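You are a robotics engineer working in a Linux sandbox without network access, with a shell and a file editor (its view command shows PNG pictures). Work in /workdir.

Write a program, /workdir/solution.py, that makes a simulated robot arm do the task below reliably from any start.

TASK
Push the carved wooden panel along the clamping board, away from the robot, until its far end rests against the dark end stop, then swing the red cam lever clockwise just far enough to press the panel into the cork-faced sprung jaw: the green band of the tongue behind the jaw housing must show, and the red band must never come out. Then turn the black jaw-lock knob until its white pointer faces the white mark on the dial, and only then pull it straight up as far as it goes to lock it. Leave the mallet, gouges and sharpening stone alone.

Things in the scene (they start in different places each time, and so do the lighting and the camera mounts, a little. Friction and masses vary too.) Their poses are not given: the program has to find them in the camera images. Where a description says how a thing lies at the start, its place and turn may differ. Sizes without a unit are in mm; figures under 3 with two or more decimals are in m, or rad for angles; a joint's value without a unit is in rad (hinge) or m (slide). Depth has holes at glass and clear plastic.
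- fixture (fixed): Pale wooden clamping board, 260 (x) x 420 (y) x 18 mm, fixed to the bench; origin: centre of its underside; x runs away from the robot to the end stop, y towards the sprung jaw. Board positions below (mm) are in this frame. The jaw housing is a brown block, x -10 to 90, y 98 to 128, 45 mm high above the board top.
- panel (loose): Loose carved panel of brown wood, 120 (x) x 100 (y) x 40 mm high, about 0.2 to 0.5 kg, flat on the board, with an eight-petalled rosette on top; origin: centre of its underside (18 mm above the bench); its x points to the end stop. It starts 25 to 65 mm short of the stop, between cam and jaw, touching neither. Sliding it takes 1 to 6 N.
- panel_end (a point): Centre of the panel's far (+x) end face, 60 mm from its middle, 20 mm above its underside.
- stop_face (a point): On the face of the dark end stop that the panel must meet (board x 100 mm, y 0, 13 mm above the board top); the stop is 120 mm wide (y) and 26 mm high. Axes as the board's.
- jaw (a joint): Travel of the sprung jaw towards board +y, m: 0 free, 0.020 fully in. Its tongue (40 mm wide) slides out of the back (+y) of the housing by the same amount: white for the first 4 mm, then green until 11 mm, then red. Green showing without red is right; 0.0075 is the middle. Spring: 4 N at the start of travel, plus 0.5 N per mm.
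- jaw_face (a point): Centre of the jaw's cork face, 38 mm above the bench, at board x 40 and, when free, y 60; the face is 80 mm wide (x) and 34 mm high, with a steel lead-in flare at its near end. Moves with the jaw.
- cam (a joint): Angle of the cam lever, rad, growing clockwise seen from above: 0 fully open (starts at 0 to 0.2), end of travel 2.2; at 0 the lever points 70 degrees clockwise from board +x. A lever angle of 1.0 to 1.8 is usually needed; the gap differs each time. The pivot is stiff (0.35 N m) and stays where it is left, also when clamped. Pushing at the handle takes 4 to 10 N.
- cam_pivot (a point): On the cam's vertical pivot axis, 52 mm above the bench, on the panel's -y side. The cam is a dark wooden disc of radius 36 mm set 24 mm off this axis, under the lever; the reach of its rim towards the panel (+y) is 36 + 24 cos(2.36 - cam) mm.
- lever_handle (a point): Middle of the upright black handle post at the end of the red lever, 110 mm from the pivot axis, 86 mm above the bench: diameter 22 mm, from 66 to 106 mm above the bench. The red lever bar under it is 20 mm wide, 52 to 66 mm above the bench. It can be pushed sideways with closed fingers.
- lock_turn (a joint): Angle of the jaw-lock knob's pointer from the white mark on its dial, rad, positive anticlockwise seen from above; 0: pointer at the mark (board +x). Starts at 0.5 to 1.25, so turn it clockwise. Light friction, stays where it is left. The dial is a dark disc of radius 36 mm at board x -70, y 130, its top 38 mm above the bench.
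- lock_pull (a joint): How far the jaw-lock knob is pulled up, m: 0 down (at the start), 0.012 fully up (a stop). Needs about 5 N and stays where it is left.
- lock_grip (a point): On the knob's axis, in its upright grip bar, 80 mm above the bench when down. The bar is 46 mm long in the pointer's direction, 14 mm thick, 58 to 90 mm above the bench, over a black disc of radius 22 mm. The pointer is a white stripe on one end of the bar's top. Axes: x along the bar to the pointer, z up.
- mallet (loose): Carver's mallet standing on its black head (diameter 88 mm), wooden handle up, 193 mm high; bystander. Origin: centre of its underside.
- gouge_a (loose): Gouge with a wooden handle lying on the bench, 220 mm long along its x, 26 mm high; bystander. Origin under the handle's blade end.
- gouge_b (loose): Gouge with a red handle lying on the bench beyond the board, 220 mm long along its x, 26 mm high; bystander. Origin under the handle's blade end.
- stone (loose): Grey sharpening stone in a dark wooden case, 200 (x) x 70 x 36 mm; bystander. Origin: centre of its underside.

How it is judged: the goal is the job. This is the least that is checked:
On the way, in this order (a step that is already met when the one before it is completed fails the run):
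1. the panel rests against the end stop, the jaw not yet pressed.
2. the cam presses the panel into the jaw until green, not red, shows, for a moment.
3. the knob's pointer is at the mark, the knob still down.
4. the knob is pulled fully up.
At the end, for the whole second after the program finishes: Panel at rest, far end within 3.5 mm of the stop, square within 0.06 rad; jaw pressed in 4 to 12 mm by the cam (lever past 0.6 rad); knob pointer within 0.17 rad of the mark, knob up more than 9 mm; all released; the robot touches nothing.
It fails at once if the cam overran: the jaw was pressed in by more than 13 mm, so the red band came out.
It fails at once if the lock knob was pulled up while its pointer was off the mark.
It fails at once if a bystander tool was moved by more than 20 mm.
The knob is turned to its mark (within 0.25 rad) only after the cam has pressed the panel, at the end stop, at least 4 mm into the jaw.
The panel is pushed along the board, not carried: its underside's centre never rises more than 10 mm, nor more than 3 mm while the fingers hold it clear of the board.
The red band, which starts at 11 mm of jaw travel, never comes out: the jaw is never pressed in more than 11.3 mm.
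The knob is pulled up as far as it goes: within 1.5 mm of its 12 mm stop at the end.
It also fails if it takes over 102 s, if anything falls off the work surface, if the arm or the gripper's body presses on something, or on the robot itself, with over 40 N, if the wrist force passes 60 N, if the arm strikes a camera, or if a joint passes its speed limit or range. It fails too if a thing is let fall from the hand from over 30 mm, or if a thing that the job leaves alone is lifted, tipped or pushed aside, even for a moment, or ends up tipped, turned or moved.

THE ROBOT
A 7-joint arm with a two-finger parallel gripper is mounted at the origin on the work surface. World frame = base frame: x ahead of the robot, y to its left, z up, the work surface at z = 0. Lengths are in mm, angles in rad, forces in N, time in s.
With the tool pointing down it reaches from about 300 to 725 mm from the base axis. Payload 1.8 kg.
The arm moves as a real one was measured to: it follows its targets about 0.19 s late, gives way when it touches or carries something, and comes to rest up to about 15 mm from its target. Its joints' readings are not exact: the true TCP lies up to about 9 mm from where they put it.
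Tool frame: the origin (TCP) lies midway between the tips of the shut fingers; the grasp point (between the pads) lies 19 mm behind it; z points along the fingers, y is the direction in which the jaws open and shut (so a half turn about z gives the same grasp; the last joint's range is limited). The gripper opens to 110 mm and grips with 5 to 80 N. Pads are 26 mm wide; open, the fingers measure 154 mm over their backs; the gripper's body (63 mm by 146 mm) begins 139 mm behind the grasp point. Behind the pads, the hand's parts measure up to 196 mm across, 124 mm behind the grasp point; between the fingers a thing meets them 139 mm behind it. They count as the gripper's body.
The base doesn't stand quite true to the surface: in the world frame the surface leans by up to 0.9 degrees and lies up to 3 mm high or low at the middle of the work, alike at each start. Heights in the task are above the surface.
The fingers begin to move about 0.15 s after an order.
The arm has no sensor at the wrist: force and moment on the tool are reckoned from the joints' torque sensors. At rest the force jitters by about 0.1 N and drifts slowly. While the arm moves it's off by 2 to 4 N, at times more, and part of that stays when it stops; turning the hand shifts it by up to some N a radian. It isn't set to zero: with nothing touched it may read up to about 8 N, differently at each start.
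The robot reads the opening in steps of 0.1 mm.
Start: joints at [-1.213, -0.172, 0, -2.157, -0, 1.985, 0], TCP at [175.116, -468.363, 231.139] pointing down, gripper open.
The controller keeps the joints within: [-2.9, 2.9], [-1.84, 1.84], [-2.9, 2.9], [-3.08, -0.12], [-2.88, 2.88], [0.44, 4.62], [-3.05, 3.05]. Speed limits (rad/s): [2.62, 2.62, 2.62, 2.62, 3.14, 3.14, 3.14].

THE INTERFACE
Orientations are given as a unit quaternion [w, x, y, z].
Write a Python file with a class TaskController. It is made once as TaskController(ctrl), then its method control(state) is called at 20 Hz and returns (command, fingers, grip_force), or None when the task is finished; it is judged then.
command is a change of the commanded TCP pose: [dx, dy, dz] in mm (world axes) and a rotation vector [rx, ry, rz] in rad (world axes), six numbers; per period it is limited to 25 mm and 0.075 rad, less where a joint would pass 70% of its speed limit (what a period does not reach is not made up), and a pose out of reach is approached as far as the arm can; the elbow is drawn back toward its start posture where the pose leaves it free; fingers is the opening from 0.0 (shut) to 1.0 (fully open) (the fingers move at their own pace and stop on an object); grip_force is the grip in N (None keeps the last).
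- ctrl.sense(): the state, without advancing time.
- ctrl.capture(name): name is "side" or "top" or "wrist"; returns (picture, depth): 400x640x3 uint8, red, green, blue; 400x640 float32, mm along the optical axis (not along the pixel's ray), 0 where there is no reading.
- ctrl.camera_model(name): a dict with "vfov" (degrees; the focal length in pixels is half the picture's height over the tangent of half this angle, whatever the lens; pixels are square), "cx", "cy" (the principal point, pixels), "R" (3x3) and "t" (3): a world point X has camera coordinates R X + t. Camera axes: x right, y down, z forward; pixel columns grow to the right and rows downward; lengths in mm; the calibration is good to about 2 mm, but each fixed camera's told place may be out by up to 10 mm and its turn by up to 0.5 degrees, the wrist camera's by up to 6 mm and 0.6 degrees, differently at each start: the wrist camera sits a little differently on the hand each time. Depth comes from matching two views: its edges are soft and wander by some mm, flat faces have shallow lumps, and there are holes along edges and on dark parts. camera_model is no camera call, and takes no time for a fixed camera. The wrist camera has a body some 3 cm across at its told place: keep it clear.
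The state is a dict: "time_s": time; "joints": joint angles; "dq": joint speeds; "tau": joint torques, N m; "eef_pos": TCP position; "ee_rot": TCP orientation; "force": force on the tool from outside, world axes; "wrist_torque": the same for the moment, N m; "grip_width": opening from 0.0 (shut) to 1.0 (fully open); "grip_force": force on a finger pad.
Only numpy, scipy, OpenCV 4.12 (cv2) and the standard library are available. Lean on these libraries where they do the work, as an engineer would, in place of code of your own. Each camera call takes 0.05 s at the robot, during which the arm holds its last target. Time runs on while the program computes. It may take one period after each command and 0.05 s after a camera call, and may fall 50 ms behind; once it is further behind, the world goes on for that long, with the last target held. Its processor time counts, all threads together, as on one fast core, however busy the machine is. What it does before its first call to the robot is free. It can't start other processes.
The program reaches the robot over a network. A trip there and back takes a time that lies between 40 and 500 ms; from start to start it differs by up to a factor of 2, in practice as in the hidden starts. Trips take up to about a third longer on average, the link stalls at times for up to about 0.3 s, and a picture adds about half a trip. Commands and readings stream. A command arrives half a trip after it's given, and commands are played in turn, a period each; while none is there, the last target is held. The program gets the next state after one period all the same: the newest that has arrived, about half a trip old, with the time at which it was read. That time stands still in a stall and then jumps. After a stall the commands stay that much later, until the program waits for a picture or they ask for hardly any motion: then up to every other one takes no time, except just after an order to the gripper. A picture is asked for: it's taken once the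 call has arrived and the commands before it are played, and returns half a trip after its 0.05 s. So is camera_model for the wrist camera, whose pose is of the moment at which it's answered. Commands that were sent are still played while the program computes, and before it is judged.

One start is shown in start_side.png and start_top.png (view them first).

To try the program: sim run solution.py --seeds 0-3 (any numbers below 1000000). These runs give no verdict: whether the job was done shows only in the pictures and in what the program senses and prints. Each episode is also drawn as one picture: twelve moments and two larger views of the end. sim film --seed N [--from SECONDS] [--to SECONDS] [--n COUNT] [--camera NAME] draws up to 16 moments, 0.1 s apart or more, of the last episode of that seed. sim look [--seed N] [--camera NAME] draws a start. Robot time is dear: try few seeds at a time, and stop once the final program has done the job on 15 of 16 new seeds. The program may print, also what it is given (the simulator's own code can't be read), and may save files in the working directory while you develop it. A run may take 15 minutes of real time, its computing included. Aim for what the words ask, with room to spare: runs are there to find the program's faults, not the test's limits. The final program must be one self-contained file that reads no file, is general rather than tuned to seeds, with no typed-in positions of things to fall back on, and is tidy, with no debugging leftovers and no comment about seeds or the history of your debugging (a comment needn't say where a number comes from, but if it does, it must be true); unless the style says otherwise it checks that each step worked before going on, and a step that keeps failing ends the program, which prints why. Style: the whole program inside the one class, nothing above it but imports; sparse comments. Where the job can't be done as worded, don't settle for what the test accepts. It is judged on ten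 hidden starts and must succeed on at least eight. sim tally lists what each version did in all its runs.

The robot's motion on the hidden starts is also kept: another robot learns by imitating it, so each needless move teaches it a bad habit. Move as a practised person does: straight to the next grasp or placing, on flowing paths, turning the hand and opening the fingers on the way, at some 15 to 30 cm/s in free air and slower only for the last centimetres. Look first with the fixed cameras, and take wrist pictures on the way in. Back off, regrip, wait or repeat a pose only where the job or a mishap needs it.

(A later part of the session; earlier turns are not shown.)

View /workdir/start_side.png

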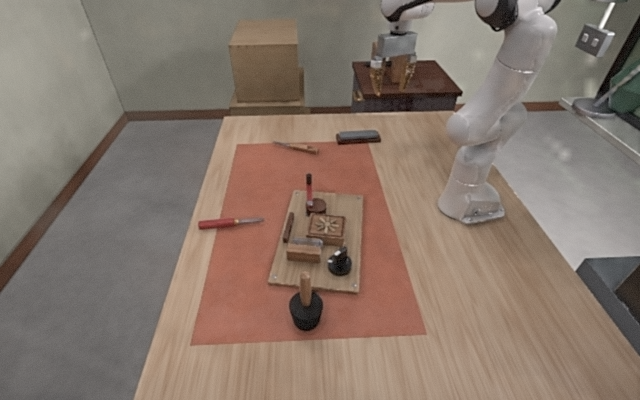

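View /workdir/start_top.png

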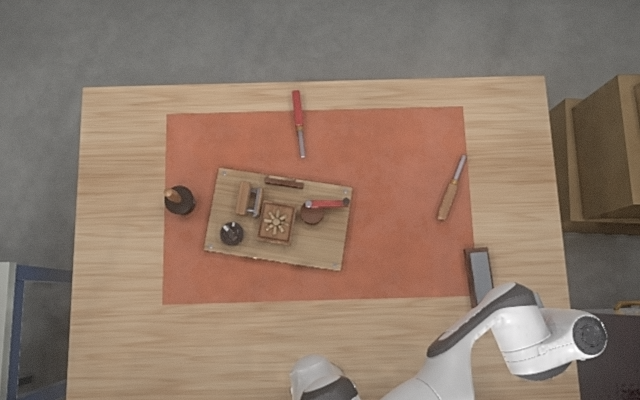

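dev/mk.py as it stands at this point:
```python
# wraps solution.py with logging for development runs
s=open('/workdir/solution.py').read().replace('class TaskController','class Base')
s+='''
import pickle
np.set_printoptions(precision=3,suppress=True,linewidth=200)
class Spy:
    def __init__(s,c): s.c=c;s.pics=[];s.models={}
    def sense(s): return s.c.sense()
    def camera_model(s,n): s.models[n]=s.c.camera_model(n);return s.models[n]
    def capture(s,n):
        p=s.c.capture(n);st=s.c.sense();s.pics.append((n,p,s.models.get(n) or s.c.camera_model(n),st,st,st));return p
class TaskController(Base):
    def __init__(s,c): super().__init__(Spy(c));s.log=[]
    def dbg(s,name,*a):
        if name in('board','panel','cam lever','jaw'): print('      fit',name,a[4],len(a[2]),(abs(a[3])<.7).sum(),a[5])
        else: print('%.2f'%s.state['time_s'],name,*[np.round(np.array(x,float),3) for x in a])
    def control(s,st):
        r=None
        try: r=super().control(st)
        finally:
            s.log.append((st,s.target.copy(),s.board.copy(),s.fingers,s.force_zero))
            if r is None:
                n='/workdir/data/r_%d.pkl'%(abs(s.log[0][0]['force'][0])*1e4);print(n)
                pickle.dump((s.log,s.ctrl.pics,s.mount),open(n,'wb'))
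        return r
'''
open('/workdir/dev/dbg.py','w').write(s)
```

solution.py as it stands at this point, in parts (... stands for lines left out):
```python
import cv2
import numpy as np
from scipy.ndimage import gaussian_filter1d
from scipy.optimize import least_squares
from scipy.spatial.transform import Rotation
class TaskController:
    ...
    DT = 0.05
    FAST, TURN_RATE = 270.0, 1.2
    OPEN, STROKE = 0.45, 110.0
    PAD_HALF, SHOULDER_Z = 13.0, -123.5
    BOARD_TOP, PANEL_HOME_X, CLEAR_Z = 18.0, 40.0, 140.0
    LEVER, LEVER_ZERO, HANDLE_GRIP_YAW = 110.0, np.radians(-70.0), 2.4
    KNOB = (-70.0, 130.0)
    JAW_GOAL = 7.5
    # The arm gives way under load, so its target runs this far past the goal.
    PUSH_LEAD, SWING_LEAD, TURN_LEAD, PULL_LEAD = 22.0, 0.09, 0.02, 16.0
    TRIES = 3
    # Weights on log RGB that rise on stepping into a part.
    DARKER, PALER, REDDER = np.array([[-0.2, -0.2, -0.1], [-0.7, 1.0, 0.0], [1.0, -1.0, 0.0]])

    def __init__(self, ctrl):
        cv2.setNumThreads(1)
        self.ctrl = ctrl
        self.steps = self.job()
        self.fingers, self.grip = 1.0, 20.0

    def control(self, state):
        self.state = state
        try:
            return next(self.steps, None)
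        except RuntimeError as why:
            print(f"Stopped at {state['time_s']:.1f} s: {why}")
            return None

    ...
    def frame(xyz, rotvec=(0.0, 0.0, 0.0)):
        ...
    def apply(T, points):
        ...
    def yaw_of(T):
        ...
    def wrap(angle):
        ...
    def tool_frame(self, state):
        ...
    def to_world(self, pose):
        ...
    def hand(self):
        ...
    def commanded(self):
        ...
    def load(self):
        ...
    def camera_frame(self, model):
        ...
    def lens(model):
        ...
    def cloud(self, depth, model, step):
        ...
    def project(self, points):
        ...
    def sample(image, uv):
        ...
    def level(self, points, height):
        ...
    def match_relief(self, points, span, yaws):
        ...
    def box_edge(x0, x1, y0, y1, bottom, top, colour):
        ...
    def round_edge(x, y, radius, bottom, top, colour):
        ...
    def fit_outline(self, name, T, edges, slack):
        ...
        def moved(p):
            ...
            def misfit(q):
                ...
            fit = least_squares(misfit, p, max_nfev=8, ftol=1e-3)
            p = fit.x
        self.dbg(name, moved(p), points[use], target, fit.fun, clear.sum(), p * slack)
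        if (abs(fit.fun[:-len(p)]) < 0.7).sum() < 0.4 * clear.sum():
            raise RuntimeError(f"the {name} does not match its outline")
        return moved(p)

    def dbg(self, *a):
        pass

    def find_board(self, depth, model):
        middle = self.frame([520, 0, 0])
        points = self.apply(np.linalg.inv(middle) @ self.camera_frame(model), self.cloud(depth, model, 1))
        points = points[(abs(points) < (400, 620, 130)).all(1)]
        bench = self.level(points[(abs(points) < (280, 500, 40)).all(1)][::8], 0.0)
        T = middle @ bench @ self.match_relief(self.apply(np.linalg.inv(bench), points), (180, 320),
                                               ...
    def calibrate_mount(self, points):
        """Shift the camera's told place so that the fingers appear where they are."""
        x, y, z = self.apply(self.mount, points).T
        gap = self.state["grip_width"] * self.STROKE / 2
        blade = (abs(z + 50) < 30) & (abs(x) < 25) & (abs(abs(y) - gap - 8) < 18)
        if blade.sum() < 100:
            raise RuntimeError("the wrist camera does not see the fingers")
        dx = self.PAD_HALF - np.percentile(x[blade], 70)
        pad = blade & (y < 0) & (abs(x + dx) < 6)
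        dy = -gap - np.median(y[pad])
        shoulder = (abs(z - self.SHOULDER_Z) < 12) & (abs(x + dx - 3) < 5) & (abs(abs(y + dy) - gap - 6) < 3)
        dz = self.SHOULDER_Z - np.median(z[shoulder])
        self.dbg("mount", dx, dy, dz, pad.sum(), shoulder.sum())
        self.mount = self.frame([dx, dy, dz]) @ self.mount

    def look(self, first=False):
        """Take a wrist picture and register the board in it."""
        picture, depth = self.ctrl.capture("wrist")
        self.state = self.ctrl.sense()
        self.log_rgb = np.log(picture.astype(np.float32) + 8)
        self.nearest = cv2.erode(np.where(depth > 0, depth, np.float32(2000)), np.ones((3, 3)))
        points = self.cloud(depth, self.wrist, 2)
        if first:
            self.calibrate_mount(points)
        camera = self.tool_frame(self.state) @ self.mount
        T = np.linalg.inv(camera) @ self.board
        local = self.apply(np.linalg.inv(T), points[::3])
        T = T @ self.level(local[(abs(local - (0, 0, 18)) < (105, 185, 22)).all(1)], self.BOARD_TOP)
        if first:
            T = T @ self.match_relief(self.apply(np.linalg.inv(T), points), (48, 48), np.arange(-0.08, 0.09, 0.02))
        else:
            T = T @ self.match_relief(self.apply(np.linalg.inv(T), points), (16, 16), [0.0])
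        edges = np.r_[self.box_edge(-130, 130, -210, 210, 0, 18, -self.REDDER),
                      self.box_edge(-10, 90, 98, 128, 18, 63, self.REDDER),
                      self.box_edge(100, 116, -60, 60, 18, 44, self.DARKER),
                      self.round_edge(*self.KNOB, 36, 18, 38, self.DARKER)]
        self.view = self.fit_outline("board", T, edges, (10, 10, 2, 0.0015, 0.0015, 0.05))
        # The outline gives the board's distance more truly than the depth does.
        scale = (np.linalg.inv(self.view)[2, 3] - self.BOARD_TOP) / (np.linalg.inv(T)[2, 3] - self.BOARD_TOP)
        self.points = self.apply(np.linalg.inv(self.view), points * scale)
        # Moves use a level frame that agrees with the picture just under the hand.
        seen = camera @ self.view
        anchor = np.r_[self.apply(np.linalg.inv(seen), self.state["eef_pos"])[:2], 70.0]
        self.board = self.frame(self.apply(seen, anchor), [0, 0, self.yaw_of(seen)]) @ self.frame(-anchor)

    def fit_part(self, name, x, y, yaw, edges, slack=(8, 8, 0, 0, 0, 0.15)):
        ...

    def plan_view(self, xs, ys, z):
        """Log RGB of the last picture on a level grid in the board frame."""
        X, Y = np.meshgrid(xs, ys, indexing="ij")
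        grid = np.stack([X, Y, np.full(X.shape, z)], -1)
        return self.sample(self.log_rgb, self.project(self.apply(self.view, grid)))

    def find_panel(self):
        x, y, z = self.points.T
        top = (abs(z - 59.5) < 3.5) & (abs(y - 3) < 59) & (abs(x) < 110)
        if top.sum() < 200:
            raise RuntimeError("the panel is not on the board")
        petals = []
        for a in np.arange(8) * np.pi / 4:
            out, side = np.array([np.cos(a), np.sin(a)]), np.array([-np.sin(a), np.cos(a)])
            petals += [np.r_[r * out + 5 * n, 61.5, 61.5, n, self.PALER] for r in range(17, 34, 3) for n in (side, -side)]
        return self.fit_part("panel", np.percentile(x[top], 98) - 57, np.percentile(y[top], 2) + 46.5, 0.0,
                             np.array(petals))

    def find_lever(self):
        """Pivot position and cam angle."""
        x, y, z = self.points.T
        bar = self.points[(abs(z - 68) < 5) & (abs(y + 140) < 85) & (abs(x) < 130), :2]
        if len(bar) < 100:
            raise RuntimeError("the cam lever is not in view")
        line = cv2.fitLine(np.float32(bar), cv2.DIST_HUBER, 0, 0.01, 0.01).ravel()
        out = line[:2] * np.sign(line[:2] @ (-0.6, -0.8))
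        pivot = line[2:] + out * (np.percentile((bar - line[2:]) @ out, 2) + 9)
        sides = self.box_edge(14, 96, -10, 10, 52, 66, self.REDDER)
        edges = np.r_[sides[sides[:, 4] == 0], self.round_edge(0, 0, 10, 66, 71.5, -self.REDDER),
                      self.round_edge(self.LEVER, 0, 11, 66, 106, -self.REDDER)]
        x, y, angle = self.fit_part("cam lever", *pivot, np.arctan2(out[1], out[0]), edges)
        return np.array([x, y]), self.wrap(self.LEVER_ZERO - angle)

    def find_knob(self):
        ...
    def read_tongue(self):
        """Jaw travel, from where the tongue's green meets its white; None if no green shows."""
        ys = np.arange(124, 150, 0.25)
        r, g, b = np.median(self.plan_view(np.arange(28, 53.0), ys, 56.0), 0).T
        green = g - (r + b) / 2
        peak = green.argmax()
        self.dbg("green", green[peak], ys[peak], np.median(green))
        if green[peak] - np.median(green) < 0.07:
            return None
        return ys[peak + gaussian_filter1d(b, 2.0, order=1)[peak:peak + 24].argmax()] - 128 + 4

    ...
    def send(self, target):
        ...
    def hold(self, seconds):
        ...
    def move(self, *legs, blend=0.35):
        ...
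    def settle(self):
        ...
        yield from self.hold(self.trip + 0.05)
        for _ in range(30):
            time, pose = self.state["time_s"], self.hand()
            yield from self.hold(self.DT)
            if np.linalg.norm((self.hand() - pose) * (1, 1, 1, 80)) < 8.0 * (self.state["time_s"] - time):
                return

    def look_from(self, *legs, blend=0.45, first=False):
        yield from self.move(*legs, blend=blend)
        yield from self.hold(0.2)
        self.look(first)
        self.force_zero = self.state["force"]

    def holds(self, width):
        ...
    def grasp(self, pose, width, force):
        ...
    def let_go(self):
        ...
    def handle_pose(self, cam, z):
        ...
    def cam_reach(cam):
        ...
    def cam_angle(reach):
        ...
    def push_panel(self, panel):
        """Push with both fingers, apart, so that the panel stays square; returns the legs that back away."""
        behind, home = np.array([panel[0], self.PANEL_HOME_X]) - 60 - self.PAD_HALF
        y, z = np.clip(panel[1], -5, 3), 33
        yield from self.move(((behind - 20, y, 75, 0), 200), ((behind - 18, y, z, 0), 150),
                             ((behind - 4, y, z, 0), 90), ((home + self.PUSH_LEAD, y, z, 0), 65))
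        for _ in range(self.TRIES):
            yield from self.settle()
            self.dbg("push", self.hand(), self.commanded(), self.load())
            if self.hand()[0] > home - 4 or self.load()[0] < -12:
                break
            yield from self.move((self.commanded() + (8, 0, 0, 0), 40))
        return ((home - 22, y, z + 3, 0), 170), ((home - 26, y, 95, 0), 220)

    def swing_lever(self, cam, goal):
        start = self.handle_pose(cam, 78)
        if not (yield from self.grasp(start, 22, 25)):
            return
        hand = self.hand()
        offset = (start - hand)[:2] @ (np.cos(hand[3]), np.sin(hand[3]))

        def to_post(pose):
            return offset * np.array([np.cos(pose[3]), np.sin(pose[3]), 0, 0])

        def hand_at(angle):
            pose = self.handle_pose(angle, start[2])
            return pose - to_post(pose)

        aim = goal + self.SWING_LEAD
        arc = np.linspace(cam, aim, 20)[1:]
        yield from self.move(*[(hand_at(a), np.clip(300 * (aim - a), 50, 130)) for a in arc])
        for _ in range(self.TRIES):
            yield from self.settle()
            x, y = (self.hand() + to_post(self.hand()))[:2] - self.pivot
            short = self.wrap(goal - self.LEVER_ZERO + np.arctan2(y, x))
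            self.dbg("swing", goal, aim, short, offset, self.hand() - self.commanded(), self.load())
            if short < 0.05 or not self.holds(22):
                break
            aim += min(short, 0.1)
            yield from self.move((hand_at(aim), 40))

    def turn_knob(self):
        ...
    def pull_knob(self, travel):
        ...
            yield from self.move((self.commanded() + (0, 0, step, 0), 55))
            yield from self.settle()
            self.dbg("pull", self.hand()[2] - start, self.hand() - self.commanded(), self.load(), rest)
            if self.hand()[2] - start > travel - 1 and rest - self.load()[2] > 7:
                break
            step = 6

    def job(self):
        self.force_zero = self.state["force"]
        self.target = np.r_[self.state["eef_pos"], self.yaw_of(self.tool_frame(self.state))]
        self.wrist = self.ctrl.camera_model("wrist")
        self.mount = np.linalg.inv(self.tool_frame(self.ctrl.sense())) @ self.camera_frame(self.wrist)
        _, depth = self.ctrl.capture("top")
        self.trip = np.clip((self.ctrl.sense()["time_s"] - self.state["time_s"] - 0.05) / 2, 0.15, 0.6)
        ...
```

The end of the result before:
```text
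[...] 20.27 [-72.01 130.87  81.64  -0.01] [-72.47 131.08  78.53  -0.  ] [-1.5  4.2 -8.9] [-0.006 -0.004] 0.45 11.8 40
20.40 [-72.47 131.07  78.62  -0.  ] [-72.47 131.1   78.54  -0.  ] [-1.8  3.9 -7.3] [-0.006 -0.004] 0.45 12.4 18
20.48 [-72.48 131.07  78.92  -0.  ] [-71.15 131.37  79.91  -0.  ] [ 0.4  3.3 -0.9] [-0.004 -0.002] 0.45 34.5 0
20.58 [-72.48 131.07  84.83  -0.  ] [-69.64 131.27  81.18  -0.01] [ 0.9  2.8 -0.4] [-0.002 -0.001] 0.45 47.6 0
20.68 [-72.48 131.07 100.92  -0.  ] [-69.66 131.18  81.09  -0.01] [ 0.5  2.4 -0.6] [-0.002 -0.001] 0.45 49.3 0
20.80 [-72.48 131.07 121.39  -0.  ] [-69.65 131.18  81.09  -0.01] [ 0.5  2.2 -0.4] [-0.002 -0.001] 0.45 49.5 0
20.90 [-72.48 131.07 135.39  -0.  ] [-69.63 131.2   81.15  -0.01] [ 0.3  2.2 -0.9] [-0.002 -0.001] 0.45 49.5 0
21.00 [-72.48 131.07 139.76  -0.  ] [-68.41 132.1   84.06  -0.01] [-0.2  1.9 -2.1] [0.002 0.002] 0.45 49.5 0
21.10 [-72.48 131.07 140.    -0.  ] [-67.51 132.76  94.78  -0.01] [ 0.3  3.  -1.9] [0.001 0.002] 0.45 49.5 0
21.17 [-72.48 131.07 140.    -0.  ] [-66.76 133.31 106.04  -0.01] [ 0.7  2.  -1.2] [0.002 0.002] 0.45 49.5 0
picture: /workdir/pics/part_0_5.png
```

```bash
cd /workdir; sed 's/class TaskController/class Base/' solution.py > dev/where.py; cat >> dev/where.py <<'E'

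class TaskController(Base):
    def control(s,st):
        s.find_board(s.ctrl.capture('top')[1],s.ctrl.camera_model('top'))
        h=s.apply(s.board,[86,-188,0]);k=s.apply(s.board,[-115,0,0])
        print('POSE %.0f %.0f %.2f  handle r %.0f  near r %.0f'%(*s.board[:2,3],s.yaw_of(s.board),np.hypot(*h[:2]),np.hypot(*k[:2])))
E
sim run dev/where.py --seeds 10-49 | grep -E "^seed|POSE|rror" | paste - - | awk '{print $2,$0}' | sed 's/seed.*POSE//' | sort -k7 -n
```

```text
12:  460 112 -0.20  handle r 515  near r 373
16:  444 108 -0.08  handle r 522  near r 350
13:  460 136 -0.12  handle r 526  near r 377
15:  464 12 -0.24  handle r 538  near r 354
18:  488 88 -0.24  handle r 539  near r 394
36:  448 44 -0.04  handle r 547  near r 337
40:  468 -20 -0.24  handle r 554  near r 356
23:  476 -52 -0.24  handle r 575  near r 365
28:  540 188 -0.24  handle r 579  near r 479
11:  476 -68 -0.24  handle r 582  near r 367
30:  492 120 0.04  handle r 589  near r 394
29:  484 -48 -0.12  handle r 599  near r 371
47:  544 100 -0.20  handle r 600  near r 448
34:  504 164 0.08  handle r 605  near r 419
39:  524 80 -0.08  handle r 606  near r 419
49:  512 84 0.08  handle r 620  near r 404
10:  520 -60 -0.20  handle r 624  near r 409
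19:  576 84 -0.24  handle r 626  near r 477
32:  544 52 -0.08  handle r 631  near r 434
21:  572 16 -0.24  handle r 639  near r 462
33:  572 76 -0.16  handle r 639  near r 468
14:  512 68 0.20  handle r 641  near r 402
20:  556 48 0.00  handle r 657  near r 444
22:  532 4 0.08  handle r 657  near r 417
27:  540 -68 -0.12  handle r 659  near r 429
44:  528 36 0.24  handle r 668  near r 416
17:  544 -76 -0.08  handle r 671  near r 435
43:  524 -32 0.16  handle r 671  near r 414
31:  512 -132 -0.04  handle r 673  near r 417
25:  504 -160 -0.08  handle r 675  near r 418
48:  560 36 0.08  handle r 676  near r 446
41:  556 -16 0.04  handle r 680  near r 442
46:  556 0 0.08  handle r 681  near r 441
26:  544 -28 0.12  handle r 683  near r 432
38:  544 -48 0.08  handle r 684  near r 433
35:  544 28 0.24  handle r 685  near r 432
42:  540 -76 0.08  handle r 690  near r 434
45:  544 -60 0.16  handle r 698  near r 438
24:  608 100 -0.00  handle r 700  near r 503
37:  596 12 0.08  handle r 717  near r 481
```

```bash
cd /workdir; python3 - <<'E'
import re
s=open('solution.py').read()
s=s.replace("    def dbg(self, *a):\n        pass\n\n","")
s=re.sub(r'\n *self\.dbg\(.*','',s)
a=s.index("    def look_from(");b=s.index("    def holds")
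s=s[:a]+'''    def look_from(self, legs, *finders, blend=0.45):
        """Move, take a wrist picture and return what each finder reads from it."""
        yield from self.move(*legs, blend=blend)
        for attempt in range(self.TRIES):
            yield from self.hold(0.2)
            try:
                self.look()
                return [find() for find in finders]
            except RuntimeError:
                if attempt == self.TRIES - 1:
                    raise

'''+s[b:]
s=s.replace("def look(self, first=False):","def look(self):")
s=s.replace('''        self.state = self.ctrl.sense()
        self.log_rgb''','''        self.state = self.ctrl.sense()
        self.force_zero = self.state["force"]
        first = self.view is None
        self.log_rgb''')
s=s.replace('''        if first:
            T = T @ self.match_relief(self.apply(np.linalg.inv(T), points), (48, 48), np.arange(-0.08, 0.09, 0.02))
        else:
            T = T @ self.match_relief(self.apply(np.linalg.inv(T), points), (16, 16), [0.0])
''','''        span, yaws = (48, np.arange(-0.08, 0.09, 0.02)) if first else (16, [0.0])
        T = T @ self.match_relief(self.apply(np.linalg.inv(T), points), (span, span), yaws)
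''')
s=s.replace('''        self.fingers, self.grip = 1.0, 20.0
''','''        self.fingers, self.grip = self.OPEN, 20.0
        self.view = None
''')
s=s.replace("y, z = np.clip(panel[1], -5, 3), 33","y, z = np.clip(panel[1], -5, 0), 33")
s=s.replace('''        aim = goal + self.SWING_LEAD
''','''        goal += self.GRIP_PLAY
        aim = goal + self.SWING_LEAD
''')
s=s.replace('''    TRIES = 3
''','''    GRIP_PLAY = 0.025
    TRIES = 3
''')
a=s.index("    def job(self):")
s=s[:a]+'''    def seat_panel(self, panel, cam):
        """Ends above the lever's handle; returns the lever as seen from there."""
        for attempt in range(self.TRIES):
            if attempt:
                yield from self.move(((panel[0] - 90, panel[1], self.CLEAR_Z, 0), self.FAST))
            away = yield from self.push_panel(panel)
            panel, lever = yield from self.look_from([*away, (self.handle_pose(cam, self.CLEAR_Z), self.FAST)],
                                                     self.find_panel, self.find_lever)
            if panel[0] > self.PANEL_HOME_X - 2.5 and abs(panel[2]) < 0.05:
                return lever
        raise RuntimeError("the panel does not come to rest against the end stop")

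    def clamp_panel(self, cam, goal, pointer):
        """Ends above the knob; returns the knob as seen from there."""
        for attempt in range(self.TRIES):
            yield from self.swing_lever(cam, goal)
            up = yield from self.let_go()
            travel, knob = yield from self.look_from([up, (np.r_[self.KNOB, 128, pointer], self.FAST)],
                                                     self.read_tongue, self.find_knob)
            if travel > 11:
                raise RuntimeError("the red band has come out")
            if travel > 5.2:
                return knob
            if attempt < self.TRIES - 1:
                (self.pivot, cam), = yield from self.look_from([(up[0], self.FAST)], self.find_lever)
                goal = max(goal, self.cam_angle(self.cam_reach(cam) + self.JAW_GOAL - max(travel, 4.5)))
        raise RuntimeError("the green band does not come out")

    def lock_knob(self, pointer, top_when_down):
        lift = 0.0
        for _ in range(self.TRIES):
            held = yield from self.grasp(np.r_[self.KNOB, 67 + lift, pointer], 14, 40)
            if held and (yield from self.turn_knob()):
                yield from self.pull_knob(12 - lift)
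            up = yield from self.let_go()
            (pointer, top), = yield from self.look_from([up], self.find_knob, blend=0.35)
            lift = max(top - top_when_down, 0.0)
            if abs(pointer) < 0.14 and lift > 10.5:
                return pointer, lift
        raise RuntimeError("the knob does not lock")

    def job(self):
        self.force_zero = self.state["force"]
        self.target = np.r_[self.state["eef_pos"], self.yaw_of(self.tool_frame(self.state))]
        self.wrist = self.ctrl.camera_model("wrist")
        self.mount = np.linalg.inv(self.tool_frame(self.ctrl.sense())) @ self.camera_frame(self.wrist)
        _, depth = self.ctrl.capture("top")
        self.trip = np.clip((self.ctrl.sense()["time_s"] - self.state["time_s"] - 0.05) / 2, 0.15, 0.6)
        self.find_board(depth, self.ctrl.camera_model("top"))

        panel, (self.pivot, cam), (pointer, _) = yield from self.look_from(
            [((-60, 0, 165, 0), self.FAST)], self.find_panel, self.find_lever, self.find_knob, blend=0.7)
        pivot, cam = yield from self.seat_panel(panel, cam)
        reach = self.JAW_FREE_Y + self.JAW_GOAL - self.PANEL_WIDTH - (pivot[1] + self.pivot[1]) / 2
        self.pivot = pivot
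        knob = yield from self.clamp_panel(cam, self.cam_angle(reach), pointer)
        pointer, lift = yield from self.lock_knob(*knob)
        x, _, skew = self.find_panel()
        print(f"Finished: panel {self.PANEL_HOME_X - x:.1f} mm from the stop, {skew:.3f} rad from square; "
              f"jaw in {self.read_tongue():.1f} mm; pointer at {pointer:.2f} rad; knob up {lift:.1f} mm")
'''
s=s.replace("None if no green shows","0 if no green shows").replace('''< 0.07:
            return None''','''< 0.07:
            return 0.0''')
s=s.replace("    JAW_GOAL = 7.5\n","    JAW_FREE_Y, JAW_GOAL, PANEL_WIDTH = 60.0, 7.5, 100.0\n")
s=s.replace("""        edges = np.r_[sides[sides""","""        edges = np.r_[sides[sides""")
s=s.replace("petals += [np.r_[r * out + 5 * n, 61.5, 61.5, n, self.PALER] for r in range(17, 34, 3) for n in (side, -side)]","petals += [np.r_[r * out + 5 * n, 61.5, 61.5, n, self.PALER]\n                       for r in range(17, 34, 3) for n in (side, -side)]")
s=s.replace("    def find_panel(self):\n",'    def find_panel(self):\n        """Panel x, y and turn, from its rosette."""\n')
s=s.replace('''        dy = -gap - np.median(y[pad])
''','''        dy = -gap - np.median(y[pad]) if pad.any() else 0.0
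''').replace("dz = self.SHOULDER_Z - np.median(z[shoulder])","dz = self.SHOULDER_Z - np.median(z[shoulder]) if shoulder.any() else 0.0")
open('solution.py','w').write(s)
E
cat solution.py
cat > dev/mk.py <<'E'
import sys
s=open('/workdir/solution.py').read().replace('class TaskController','class Base')
s+='''
import pickle
FAULT=%d
np.set_printoptions(precision=3,suppress=True,linewidth=200)
class Spy:
    def __init__(s,c): s.c=c;s.pics=[];s.models={}
    def sense(s): return s.c.sense()
    def camera_model(s,n): s.models[n]=s.c.camera_model(n);return s.models[n]
    def capture(s,n):
        p=s.c.capture(n);st=s.c.sense();s.pics.append((n,p,s.models.get(n) or s.c.camera_model(n),st,st,st));return p
class TaskController(Base):
    def __init__(s,c): super().__init__(Spy(c));s.log=[];s.n={}
    def once(s,k):
        s.n[k]=s.n.get(k,0)+1;return FAULT and s.n[k]==1
    def look_from(s,*a,**k):
        r=yield from super().look_from(*a,**k);print('%%.1f look'%%s.state['time_s'],[np.hstack([x] if np.isscalar(x) else x) for x in r]);return r
    def settle(s):
        yield from super().settle();print('%%.1f   rest'%%s.state['time_s'],s.hand(),s.hand()-s.commanded(),s.load())
    def grasp(s,p,*a):
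        r=yield from super().grasp(p,*a);print('%%.1f   grasp'%%s.state['time_s'],r,s.hand()-p,s.load());return r
    def push_panel(s,p):
        if s.once('p'): s.PANEL_HOME_X=12.
        r=yield from super().push_panel(p);s.PANEL_HOME_X=40.;return r
    def swing_lever(s,c,g): yield from super().swing_lever(c,g-.25*s.once('s'))
    def pull_knob(s,t):
        if not s.once('k'): yield from super().pull_knob(t)
    def control(s,st):
        r=None
        try: r=super().control(st)
        finally:
            s.log.append((st,s.target.copy(),s.board.copy(),s.fingers,s.force_zero))
            if r is None:
                n='/workdir/data/r_%%d.pkl'%%(abs(s.log[0][0]['force'][0])*1e4);print(n)
                pickle.dump((s.log,s.ctrl.pics,s.mount),open(n,'wb'))
        return r
'''%int(sys.argv[1])
open('/workdir/dev/%s.py'%('fault' if int(sys.argv[1]) else 'dbg'),'w').write(s)
E
python3 dev/mk.py 0; python3 dev/mk.py 1; sim run dev/dbg.py --seeds 37;sim run dev/dbg.py --seeds 16; sim run dev/fault.py --seeds 25
```

```text
import cv2
import numpy as np
from scipy.ndimage import gaussian_filter1d
from scipy.optimize import least_squares
from scipy.spatial.transform import Rotation


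class TaskController:
    """Push the panel home, clamp it with the cam, then turn and pull the lock knob.

    Hand poses are (x, y, z, yaw) with the fingers pointing down; frames are 4x4 matrices.
    """

    DT = 0.05
    FAST, TURN_RATE = 270.0, 1.2
    OPEN, STROKE = 0.45, 110.0
    PAD_HALF, SHOULDER_Z = 13.0, -123.5
    BOARD_TOP, PANEL_HOME_X, CLEAR_Z = 18.0, 40.0, 140.0
    LEVER, LEVER_ZERO, HANDLE_GRIP_YAW = 110.0, np.radians(-70.0), 2.4
    KNOB = (-70.0, 130.0)
    JAW_FREE_Y, JAW_GOAL, PANEL_WIDTH = 60.0, 7.5, 100.0
    # The arm gives way under load, so its target runs this far past the goal.
    PUSH_LEAD, SWING_LEAD, TURN_LEAD, PULL_LEAD = 22.0, 0.09, 0.02, 16.0
    GRIP_PLAY = 0.025
    TRIES = 3
    # Weights on log RGB that rise on stepping into a part.
    DARKER, PALER, REDDER = np.array([[-0.2, -0.2, -0.1], [-0.7, 1.0, 0.0], [1.0, -1.0, 0.0]])

    def __init__(self, ctrl):
        cv2.setNumThreads(1)
        self.ctrl = ctrl
        self.steps = self.job()
        self.fingers, self.grip = self.OPEN, 20.0
        self.view = None

    def control(self, state):
        self.state = state
        try:
            return next(self.steps, None)
        except RuntimeError as why:
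            print(f"Stopped at {state['time_s']:.1f} s: {why}")
            return None

    # ---- geometry

    @staticmethod
    def frame(xyz, rotvec=(0.0, 0.0, 0.0)):
        T = np.eye(4)
        T[:3, :3] = cv2.Rodrigues(np.array(rotvec, float))[0]
        T[:3, 3] = xyz
        return T

    @staticmethod
    def apply(T, points):
        return np.asarray(points) @ T[:3, :3].T + T[:3, 3]

    @staticmethod
    def yaw_of(T):
        return np.arctan2(T[1, 0], T[0, 0])

    @staticmethod
    def wrap(angle):
        return (angle + np.pi) % (2 * np.pi) - np.pi

    def tool_frame(self, state):
        return self.frame(state["eef_pos"], Rotation.from_quat(np.roll(state["ee_rot"], -1)).as_rotvec())

    def to_world(self, pose):
        return np.r_[self.apply(self.board, pose[:3]), pose[3] + self.yaw_of(self.board)]

    def hand(self):
        """Measured hand pose in the board frame."""
        T = np.linalg.inv(self.board) @ self.tool_frame(self.state)
        return np.r_[T[:3, 3], self.yaw_of(T)]

    def commanded(self):
        T = np.linalg.inv(self.board)
        return np.r_[self.apply(T, self.target[:3]), self.target[3] + self.yaw_of(T)]

    def load(self):
        """Outside force on the hand in the board frame."""
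        return (self.state["force"] - self.force_zero) @ self.board[:3, :3]

    # ---- perception

    def camera_frame(self, model):
        return np.linalg.inv(self.frame(model["t"], Rotation.from_matrix(model["R"]).as_rotvec()))

    @staticmethod
    def lens(model):
        return 200.0 / np.tan(np.radians(model["vfov"]) / 2), np.array([model["cx"], model["cy"]])

    def cloud(self, depth, model, step):
        f, centre = self.lens(model)
        d = depth[::step, ::step]
        v, u = np.nonzero(d)
        return np.c_[(np.c_[u, v] * step - centre) / f, np.ones(len(u))] * d[v, u, None]

    def project(self, points):
        f, centre = self.lens(self.wrist)
        return points[..., :2] / points[..., 2:] * f + centre

    @staticmethod
    def sample(image, uv):
        return cv2.remap(image, uv.astype(np.float32), None, cv2.INTER_LINEAR)

    def level(self, points, height):
        """Frame that puts the lowest large plane among the points at the given height."""
        if len(points) < 200:
            raise RuntimeError("too little of the work is in view")
        A, z = np.c_[points[:, :2], np.ones(len(points))], points[:, 2]
        c = np.array([0.0, 0.0, np.percentile(z, 30)])
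        for band in (12.0, 8.0, 5.0, 3.0, 2.0):
            near = abs(A @ c - z) < band
            c = np.linalg.lstsq(A[near], z[near], rcond=None)[0]
        return self.frame([0, 0, c[2] - height], [c[1], -c[0], 0])

    def match_relief(self, points, span, yaws):
        """Board frame within span of the origin whose relief best explains the points."""
        cell, half = 4.0, np.array([48, 62])
        shift = (np.array(span) / cell).astype(int)
        shape = tuple(2 * (half + shift) + 1)
        ij = np.rint(points[:, :2] / cell).astype(int) + half + shift
        ok = (ij >= 0).all(1) & (ij < shape).all(1) & (abs(points[:, 2] - 45) < 70)
        index, size = np.ravel_multi_index(ij[ok].T, shape), shape[0] * shape[1]
        count = np.bincount(index, minlength=size).reshape(shape)
        total = np.bincount(index, np.minimum(points[ok, 2], 45), size).reshape(shape)
        seen, height = np.float32(count > 0), np.float32(total / np.maximum(count, 1))
        X, Y = np.mgrid[-half[0]:half[0] + 1, -half[1]:half[1] + 1] * cell
        found = []
        for a in yaws:
            x, y = X * np.cos(a) + Y * np.sin(a), Y * np.cos(a) - X * np.sin(a)
            relief = np.float32((abs(x) < 130) & (abs(y) < 210)) * self.BOARD_TOP
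            relief[(abs(x - 10) < 70) & (abs(y) < 50)] = 32
            relief[(abs(x - 40) < 50) & (abs(y - 113) < 15)] = 45
            relief[(abs(x - 108) < 8) & (abs(y) < 60)] = 44
            relief[np.hypot(x - self.KNOB[0], y - self.KNOB[1]) < 36] = 40
            gain = (2 * cv2.matchTemplate(height, relief, cv2.TM_CCORR)
                    - cv2.matchTemplate(seen, relief ** 2, cv2.TM_CCORR))
            _, best, _, (j, i) = cv2.minMaxLoc(gain)
            found.append((best, (i - shift[0]) * cell, (j - shift[1]) * cell, a))
        best, x, y, a = max(found)
        if best <= 0:
            raise RuntimeError("the clamping board is not in view")
        return self.frame([x, y, 0], [0, 0, a])

    @staticmethod
    def box_edge(x0, x1, y0, y1, bottom, top, colour):
        """Outline samples: x, y, bottom, top, outward normal, colour weights."""
        xs, ys = np.arange(x0 + 3, x1 - 2, 4.0), np.arange(y0 + 3, y1 - 2, 4.0)
        rows = [(x, y, bottom, top, 0, n) for y, n in ((y0, -1), (y1, 1)) for x in xs]
        rows += [(x, y, bottom, top, n, 0) for x, n in ((x0, -1), (x1, 1)) for y in ys]
        return np.c_[rows, np.tile(colour, (len(rows), 1))]

    @staticmethod
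    def round_edge(x, y, radius, bottom, top, colour):
        a = np.linspace(0, 2 * np.pi, 40, endpoint=False)
        n = np.c_[np.cos(a), np.sin(a)]
        return np.c_[radius * n + (x, y), np.tile((bottom, top), (40, 1)), n, np.tile(colour, (40, 1))]

    def fit_outline(self, name, T, edges, slack):
        """Refine a part's frame T (in the camera) so that its silhouette lies on the picture's edges."""
        free = np.flatnonzero(slack)
        slack = np.array(slack, float)[free]
        normal = np.c_[edges[:, 4:6], np.zeros(len(edges))]
        facing = ((np.linalg.inv(T)[:2, 3] - edges[:, :2]) * edges[:, 4:6]).sum(1) > 0
        points = np.c_[edges[:, :2], np.where(facing, edges[:, 2], edges[:, 3])]

        def moved(p):
            d = np.zeros(6)
            d[free] = p * slack
            return T @ self.frame(d[:3], d[3:])

        p = np.zeros(len(free))
        for reach in (6.0, 3.0, 2.0):
            s = np.arange(-reach - 1.5, reach + 1.6, 0.25)
            rays = self.apply(moved(p), points[:, None] + s[:, None] * normal[:, None])
            uv = self.project(rays)
            clear = ((uv > 1) & (uv < (638, 398))).all((1, 2))
            clear &= self.sample(self.nearest, uv)[:, len(s) // 2] > rays[:, len(s) // 2, 2] - 22
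            signal = (self.sample(self.log_rgb, uv) * edges[:, None, 6:]).sum(2)
            drop = -gaussian_filter1d(signal, 3.0, axis=1, order=1)[:, 5:-5]
            k = drop.argmax(1)
            use = clear & (k > 0) & (k < drop.shape[1] - 1) & (drop.max(1) > 0.003)
            if use.sum() < 10:
                raise RuntimeError(f"the {name} cannot be made out")
            target = uv[np.flatnonzero(use), k[use] + 5]
            along = self.project(self.apply(moved(p), points[use] + np.cross(normal[use], (0, 0, 1))))
            along -= self.project(self.apply(moved(p), points[use]))
            across = along[:, ::-1] * (1, -1) / np.linalg.norm(along, axis=1, keepdims=True)

            def misfit(q):
                r = ((self.project(self.apply(moved(q), points[use])) - target) * across).sum(1)
                return np.r_[r / np.sqrt(1 + abs(r) * 4 / reach), q]

            fit = least_squares(misfit, p, max_nfev=8, ftol=1e-3)
            p = fit.x
        if (abs(fit.fun[:-len(p)]) < 0.7).sum() < 0.4 * clear.sum():
            raise RuntimeError(f"the {name} does not match its outline")
        return moved(p)

    def find_board(self, depth, model):
        middle = self.frame([520, 0, 0])
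        points = self.apply(np.linalg.inv(middle) @ self.camera_frame(model), self.cloud(depth, model, 1))
        points = points[(abs(points) < (400, 620, 130)).all(1)]
        bench = self.level(points[(abs(points) < (280, 500, 40)).all(1)][::8], 0.0)
        T = middle @ bench @ self.match_relief(self.apply(np.linalg.inv(bench), points), (180, 320),
                                               np.arange(-0.6, 0.61, 0.04))
        self.board = self.frame([T[0, 3], T[1, 3], 0], [0, 0, self.yaw_of(T)])

    def calibrate_mount(self, points):
        """Shift the camera's told place so that the fingers appear where they are."""
        x, y, z = self.apply(self.mount, points).T
        gap = self.state["grip_width"] * self.STROKE / 2
        blade = (abs(z + 50) < 30) & (abs(x) < 25) & (abs(abs(y) - gap - 8) < 18)
        if blade.sum() < 100:
            raise RuntimeError("the wrist camera does not see the fingers")
        dx = self.PAD_HALF - np.percentile(x[blade], 70)
        pad = blade & (y < 0) & (abs(x + dx) < 6)
        dy = -gap - np.median(y[pad]) if pad.any() else 0.0
        shoulder = (abs(z - self.SHOULDER_Z) < 12) & (abs(x + dx - 3) < 5) & (abs(abs(y + dy) - gap - 6) < 3)
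        dz = self.SHOULDER_Z - np.median(z[shoulder]) if shoulder.any() else 0.0
        self.mount = self.frame([dx, dy, dz]) @ self.mount

    def look(self):
        """Take a wrist picture and register the board in it."""
        picture, depth = self.ctrl.capture("wrist")
        self.state = self.ctrl.sense()
        self.force_zero = self.state["force"]
        first = self.view is None
        self.log_rgb = np.log(picture.astype(np.float32) + 8)
        self.nearest = cv2.erode(np.where(depth > 0, depth, np.float32(2000)), np.ones((3, 3)))
        points = self.cloud(depth, self.wrist, 2)
        if first:
            self.calibrate_mount(points)
        camera = self.tool_frame(self.state) @ self.mount
        T = np.linalg.inv(camera) @ self.board
        local = self.apply(np.linalg.inv(T), points[::3])
        T = T @ self.level(local[(abs(local - (0, 0, 18)) < (105, 185, 22)).all(1)], self.BOARD_TOP)
        span, yaws = (48, np.arange(-0.08, 0.09, 0.02)) if first else (16, [0.0])
        T = T @ self.match_relief(self.apply(np.linalg.inv(T), points), (span, span), yaws)
        edges = np.r_[self.box_edge(-130, 130, -210, 210, 0, 18, -self.REDDER),
                      self.box_edge(-10, 90, 98, 128, 18, 63, self.REDDER),
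                      self.box_edge(100, 116, -60, 60, 18, 44, self.DARKER),
                      self.round_edge(*self.KNOB, 36, 18, 38, self.DARKER)]
        self.view = self.fit_outline("board", T, edges, (10, 10, 2, 0.0015, 0.0015, 0.05))
        # The outline gives the board's distance more truly than the depth does.
        scale = (np.linalg.inv(self.view)[2, 3] - self.BOARD_TOP) / (np.linalg.inv(T)[2, 3] - self.BOARD_TOP)
        self.points = self.apply(np.linalg.inv(self.view), points * scale)
        # Moves use a level frame that agrees with the picture just under the hand.
        seen = camera @ self.view
        anchor = np.r_[self.apply(np.linalg.inv(seen), self.state["eef_pos"])[:2], 70.0]
        self.board = self.frame(self.apply(seen, anchor), [0, 0, self.yaw_of(seen)]) @ self.frame(-anchor)

    def fit_part(self, name, x, y, yaw, edges, slack=(8, 8, 0, 0, 0, 0.15)):
        T = self.fit_outline(name, self.view @ self.frame([x, y, 0], [0, 0, yaw]), edges, slack)
        T = np.linalg.inv(self.view) @ T
        return np.array([T[0, 3], T[1, 3], self.yaw_of(T)])

    def plan_view(self, xs, ys, z):
        """Log RGB of the last picture on a level grid in the board frame."""
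        X, Y = np.meshgrid(xs, ys, indexing="ij")
        grid = np.stack([X, Y, np.full(X.shape, z)], -1)
        return self.sample(self.log_rgb, self.project(self.apply(self.view, grid)))

    def find_panel(self):
        """Panel x, y and turn, from its rosette."""
        x, y, z = self.points.T
        top = (abs(z - 59.5) < 3.5) & (abs(y - 3) < 59) & (abs(x) < 110)
        if top.sum() < 200:
            raise RuntimeError("the panel is not on the board")
        petals = []
        for a in np.arange(8) * np.pi / 4:
            out, side = np.array([np.cos(a), np.sin(a)]), np.array([-np.sin(a), np.cos(a)])
            petals += [np.r_[r * out + 5 * n, 61.5, 61.5, n, self.PALER]
                       for r in range(17, 34, 3) for n in (side, -side)]
        return self.fit_part("panel", np.percentile(x[top], 98) - 57, np.percentile(y[top], 2) + 46.5, 0.0,
                             np.array(petals))

    def find_lever(self):
        """Pivot position and cam angle."""
        x, y, z = self.points.T
        bar = self.points[(abs(z - 68) < 5) & (abs(y + 140) < 85) & (abs(x) < 130), :2]
        if len(bar) < 100:
            raise RuntimeError("the cam lever is not in view")
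        line = cv2.fitLine(np.float32(bar), cv2.DIST_HUBER, 0, 0.01, 0.01).ravel()
        out = line[:2] * np.sign(line[:2] @ (-0.6, -0.8))
        pivot = line[2:] + out * (np.percentile((bar - line[2:]) @ out, 2) + 9)
        sides = self.box_edge(14, 96, -10, 10, 52, 66, self.REDDER)
        edges = np.r_[sides[sides[:, 4] == 0], self.round_edge(0, 0, 10, 66, 71.5, -self.REDDER),
                      self.round_edge(self.LEVER, 0, 11, 66, 106, -self.REDDER)]
        x, y, angle = self.fit_part("cam lever", *pivot, np.arctan2(out[1], out[0]), edges)
        return np.array([x, y]), self.wrap(self.LEVER_ZERO - angle)

    def find_knob(self):
        """Pointer angle and the height of the knob's top."""
        offset = self.points[:, :2] - self.KNOB
        z = self.points[:, 2]
        near = (np.hypot(*offset.T) < 26) & (abs(z - 96) < 12)
        if near.sum() < 20:
            raise RuntimeError("the lock knob is not in view")
        top = np.percentile(z[near], 70)
        span = np.arange(-26, 26.1, 0.5)
        colour = self.plan_view(span + self.KNOB[0], span + self.KNOB[1], top)
        angles = np.arange(-0.7, 1.8, 0.02)
        u, v = np.meshgrid(np.arange(9, 21.0), np.arange(-8, 8.1, 0.5))
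        c, s = np.cos(angles)[:, None], np.sin(angles)[:, None]
        xy = np.stack([c * u.ravel() - s * v.ravel(), s * u.ravel() + c * v.ravel()], -1)
        blue = self.sample(colour[..., 2].copy(), (xy[..., ::-1] + 26) / 0.5)
        stripe = abs(v.ravel()) < 4.5
        contrast = blue[:, stripe].mean(1) - blue[:, ~stripe].mean(1)
        if contrast.max() < 0.25:
            raise RuntimeError("the knob's pointer cannot be made out")
        return angles[contrast.argmax()], top

    def read_tongue(self):
        """Jaw travel, from where the tongue's green meets its white; 0 if no green shows."""
        ys = np.arange(124, 150, 0.25)
        r, g, b = np.median(self.plan_view(np.arange(28, 53.0), ys, 56.0), 0).T
        green = g - (r + b) / 2
        peak = green.argmax()
        if green[peak] - np.median(green) < 0.07:
            return 0.0
        return ys[peak + gaussian_filter1d(b, 2.0, order=1)[peak:peak + 24].argmax()] - 128 + 4

    # ---- motion

    def send(self, target):
        step, self.target = target - self.target, target
        yield np.r_[step[:3], 0.0, 0.0, step[3]], self.fingers, self.grip
        if np.linalg.norm(self.load()) > 35:
            raise RuntimeError("the hand is pressing too hard on something")

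    def hold(self, seconds):
        for _ in range(round(seconds / self.DT)):
            yield from self.send(self.target)

    def move(self, *legs, blend=0.35):
        """Run through (board pose, speed) legs without stopping, rounding the corners."""
        poses = np.array([self.target] + [self.to_world(np.array(pose, float)) for pose, _ in legs])
        steps = np.diff(poses, axis=0)
        times = np.maximum(np.linalg.norm(steps[:, :3], axis=1) / [speed for _, speed in legs],
                           abs(steps[:, 3]) / self.TURN_RATE)
        times = np.r_[0, np.cumsum(times + 1e-6)]
        window = np.hanning(round(blend / self.DT) + 2)[1:-1]
        ticks = np.arange(2 - len(window), np.ceil(times[-1] / self.DT) + len(window)) * self.DT
        path = [np.convolve(np.interp(ticks, times, axis), window / window.sum(), "valid") for axis in poses.T]
        for pose in np.transpose(path):
            yield from self.send(pose)

    def settle(self):
        """Wait until the readings show the arm at rest after the last move."""
        yield from self.hold(self.trip + 0.05)
        for _ in range(30):
            time, pose = self.state["time_s"], self.hand()
            yield from self.hold(self.DT)
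            if np.linalg.norm((self.hand() - pose) * (1, 1, 1, 80)) < 8.0 * (self.state["time_s"] - time):
                return

    def look_from(self, legs, *finders, blend=0.45):
        """Move, take a wrist picture and return what each finder reads from it."""
        yield from self.move(*legs, blend=blend)
        for attempt in range(self.TRIES):
            yield from self.hold(0.2)
            try:
                self.look()
                return [find() for find in finders]
            except RuntimeError:
                if attempt == self.TRIES - 1:
                    raise

    def holds(self, width):
        return width - 5 < self.state["grip_width"] * self.STROKE < width + 1.5

    def grasp(self, pose, width, force):
        yield from self.move((pose + (0, 0, 20, 0), 180), (pose, 90))
        self.fingers, self.grip = 0.0, force
        for _ in range(50):
            yield from self.hold(self.DT)
            if self.state["grip_force"] > 0.7 * force:
                break
        return self.holds(width)

    def let_go(self):
        """Open the fingers while easing off the load; returns the leg that lifts the hand clear."""
        here = self.hand()
        self.fingers = self.OPEN
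        yield from self.move((here, 80), blend=0.2)
        return np.r_[here[:2], self.CLEAR_Z, here[3]], 220

    # ---- the job

    def handle_pose(self, cam, z):
        a = self.LEVER_ZERO - cam
        return np.r_[self.pivot + self.LEVER * np.array([np.cos(a), np.sin(a)]), z, a + self.HANDLE_GRIP_YAW]

    @staticmethod
    def cam_reach(cam):
        return 36 + 24 * np.cos(2.36 - cam)

    @staticmethod
    def cam_angle(reach):
        return 2.36 - np.arccos(np.clip((reach - 36) / 24, -0.7, 0.96))

    def push_panel(self, panel):
        """Push with both fingers, apart, so that the panel stays square; returns the legs that back away."""
        behind, home = np.array([panel[0], self.PANEL_HOME_X]) - 60 - self.PAD_HALF
        y, z = np.clip(panel[1], -5, 0), 33
        yield from self.move(((behind - 20, y, 75, 0), 200), ((behind - 18, y, z, 0), 150),
                             ((behind - 4, y, z, 0), 90), ((home + self.PUSH_LEAD, y, z, 0), 65))
        for _ in range(self.TRIES):
            yield from self.settle()
            if self.hand()[0] > home - 4 or self.load()[0] < -12:
                break
            yield from self.move((self.commanded() + (8, 0, 0, 0), 40))
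        return ((home - 22, y, z + 3, 0), 170), ((home - 26, y, 95, 0), 220)

    def swing_lever(self, cam, goal):
        start = self.handle_pose(cam, 78)
        if not (yield from self.grasp(start, 22, 25)):
            return
        hand = self.hand()
        offset = (start - hand)[:2] @ (np.cos(hand[3]), np.sin(hand[3]))

        def to_post(pose):
            return offset * np.array([np.cos(pose[3]), np.sin(pose[3]), 0, 0])

        def hand_at(angle):
            pose = self.handle_pose(angle, start[2])
            return pose - to_post(pose)

        goal += self.GRIP_PLAY
        aim = goal + self.SWING_LEAD
        arc = np.linspace(cam, aim, 20)[1:]
        yield from self.move(*[(hand_at(a), np.clip(300 * (aim - a), 50, 130)) for a in arc])
        for _ in range(self.TRIES):
            yield from self.settle()
            x, y = (self.hand() + to_post(self.hand()))[:2] - self.pivot
            short = self.wrap(goal - self.LEVER_ZERO + np.arctan2(y, x))
            if short < 0.05 or not self.holds(22):
                break
            aim += min(short, 0.1)
            yield from self.move((hand_at(aim), 40))

    def turn_knob(self):
        yield from self.move((np.r_[self.commanded()[:3], -self.TURN_LEAD], 50))
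        for _ in range(self.TRIES):
            yield from self.settle()
            if abs(self.hand()[3]) < 0.06:
                return self.holds(14)
            yield from self.move((self.commanded() - (0, 0, 0, self.hand()[3]), 50))
        return False

    def pull_knob(self, travel):
        start, rest = self.hand()[2], self.load()[2]
        step = travel + self.PULL_LEAD
        for _ in range(self.TRIES):
            yield from self.move((self.commanded() + (0, 0, step, 0), 55))
            yield from self.settle()
            if self.hand()[2] - start > travel - 1 and rest - self.load()[2] > 7:
                break
            step = 6

    def seat_panel(self, panel, cam):
        """Ends above the lever's handle; returns the lever as seen from there."""
        for attempt in range(self.TRIES):
            if attempt:
                yield from self.move(((panel[0] - 90, panel[1], self.CLEAR_Z, 0), self.FAST))
            away = yield from self.push_panel(panel)
            panel, lever = yield from self.look_from([*away, (self.handle_pose(cam, self.CLEAR_Z), self.FAST)],
                                                     self.find_panel, self.find_lever)
            if panel[0] > self.PANEL_HOME_X - 2.5 and abs(panel[2]) < 0.05:
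                return lever
        raise RuntimeError("the panel does not come to rest against the end stop")

    def clamp_panel(self, cam, goal, pointer):
        """Ends above the knob; returns the knob as seen from there."""
        for attempt in range(self.TRIES):
            yield from self.swing_lever(cam, goal)
            up = yield from self.let_go()
            travel, knob = yield from self.look_from([up, (np.r_[self.KNOB, 128, pointer], self.FAST)],
                                                     self.read_tongue, self.find_knob)
            if travel > 11:
                raise RuntimeError("the red band has come out")
            if travel > 5.2:
                return knob
            if attempt < self.TRIES - 1:
                (self.pivot, cam), = yield from self.look_from([(up[0], self.FAST)], self.find_lever)
                goal = max(goal, self.cam_angle(self.cam_reach(cam) + self.JAW_GOAL - max(travel, 4.5)))
        raise RuntimeError("the green band does not come out")

    def lock_knob(self, pointer, top_when_down):
        lift = 0.0
        for _ in range(self.TRIES):
            held = yield from self.grasp(np.r_[self.KNOB, 67 + lift, pointer], 14, 40)
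            if held and (yield from self.turn_knob()):
                yield from self.pull_knob(12 - lift)
            up = yield from self.let_go()
            (pointer, top), = yield from self.look_from([up], self.find_knob, blend=0.35)
            lift = max(top - top_when_down, 0.0)
            if abs(pointer) < 0.14 and lift > 10.5:
                return pointer, lift
        raise RuntimeError("the knob does not lock")

    def job(self):
        self.force_zero = self.state["force"]
        self.target = np.r_[self.state["eef_pos"], self.yaw_of(self.tool_frame(self.state))]
        self.wrist = self.ctrl.camera_model("wrist")
        self.mount = np.linalg.inv(self.tool_frame(self.ctrl.sense())) @ self.camera_frame(self.wrist)
        _, depth = self.ctrl.capture("top")
        self.trip = np.clip((self.ctrl.sense()["time_s"] - self.state["time_s"] - 0.05) / 2, 0.15, 0.6)
        self.find_board(depth, self.ctrl.camera_model("top"))

        panel, (self.pivot, cam), (pointer, _) = yield from self.look_from(
            [((-60, 0, 165, 0), self.FAST)], self.find_panel, self.find_lever, self.find_knob, blend=0.7)
        pivot, cam = yield from self.seat_panel(panel, cam)
        reach = self.JAW_FREE_Y + self.JAW_GOAL - self.PANEL_WIDTH - (pivot[1] + self.pivot[1]) / 2
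        self.pivot = pivot
        knob = yield from self.clamp_panel(cam, self.cam_angle(reach), pointer)
        pointer, lift = yield from self.lock_knob(*knob)
        x, _, skew = self.find_panel()
        print(f"Finished: panel {self.PANEL_HOME_X - x:.1f} mm from the stop, {skew:.3f} rad from square; "
              f"jaw in {self.read_tongue():.1f} mm; pointer at {pointer:.2f} rad; knob up {lift:.1f} mm")
seed 37: ran (22.67 s, 0.2 s of it while the program computed)
  peaks (forces smoothed over 0.04 s; joint_speed as a share of its limit): {'wrist_N': 10.58, 'joint_speed': 0.46}
  printed:
    3.9 look [array([-16.232,  -0.914,   0.013]), array([ 49.557, -82.808,   0.033]), array([ 0.62, 90.56])]
    6.7   rest [-34.247   1.894  35.147   0.006] [-23.247   2.808   2.147   0.006] [-9.479 -0.135  5.095]
    9.7 look [array([40.007, -2.13 , -0.004]), array([ 49.026, -82.498,   0.062])]
    10.9   grasp True [-0.589 -0.672 -0.24   0.015] [ 2.166 -0.847 -5.983]
    13.3   rest [ -47.96  -134.849   74.39    -0.332] [  5.768 -11.343  -3.61    0.025] [-2.89  -3.166  0.519]
    15.9 look [array([7.]), array([ 0.6  , 90.591])]
    17.2   grasp True [-2.426  4.    -0.693  0.003] [-2.886  0.515  3.513]
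    18.5   rest [-72.49  134.637  66.366   0.004] [-2.49   4.637 -0.634  0.024] [-6.201  2.57   4.747]
    19.8   rest [-72.774 134.329  78.83   -0.003] [ -2.774   4.329 -16.17    0.017] [-3.768  4.936 -9.552]
    21.2 look [array([  0.04 , 102.356])]
    Finished: panel 0.3 mm from the stop, -0.001 rad from square; jaw in 7.0 mm; pointer at 0.04 rad; knob up 11.8 mm
    /workdir/data/r_22419.pkl
seed 37 drawn, picture: /workdir/pics/film_59_37.png
1 run
seed 16: ran (6.45 s, 0.1 s of it while the program computed)
  peaks (forces smoothed over 0.04 s; joint_speed as a share of its limit): {'wrist_N': 1.39, 'joint_speed': 0.22}
  printed:
    Stopped at 4.8 s: the panel does not match its outline
    /workdir/data/r_21932.pkl
seed 16 drawn, picture: /workdir/pics/film_60_16.png
1 run
seed 25: ran (5.72 s, 0.15 s of it while the program computed)
  peaks (forces smoothed over 0.04 s; joint_speed as a share of its limit): {'wrist_N': 1.38, 'joint_speed': 0.15}
  printed:
    Stopped at 4.0 s: the panel does not match its outline
    /workdir/data/r_15071.pkl
seed 25 drawn, picture: /workdir/pics/film_61_25.png
1 run
```

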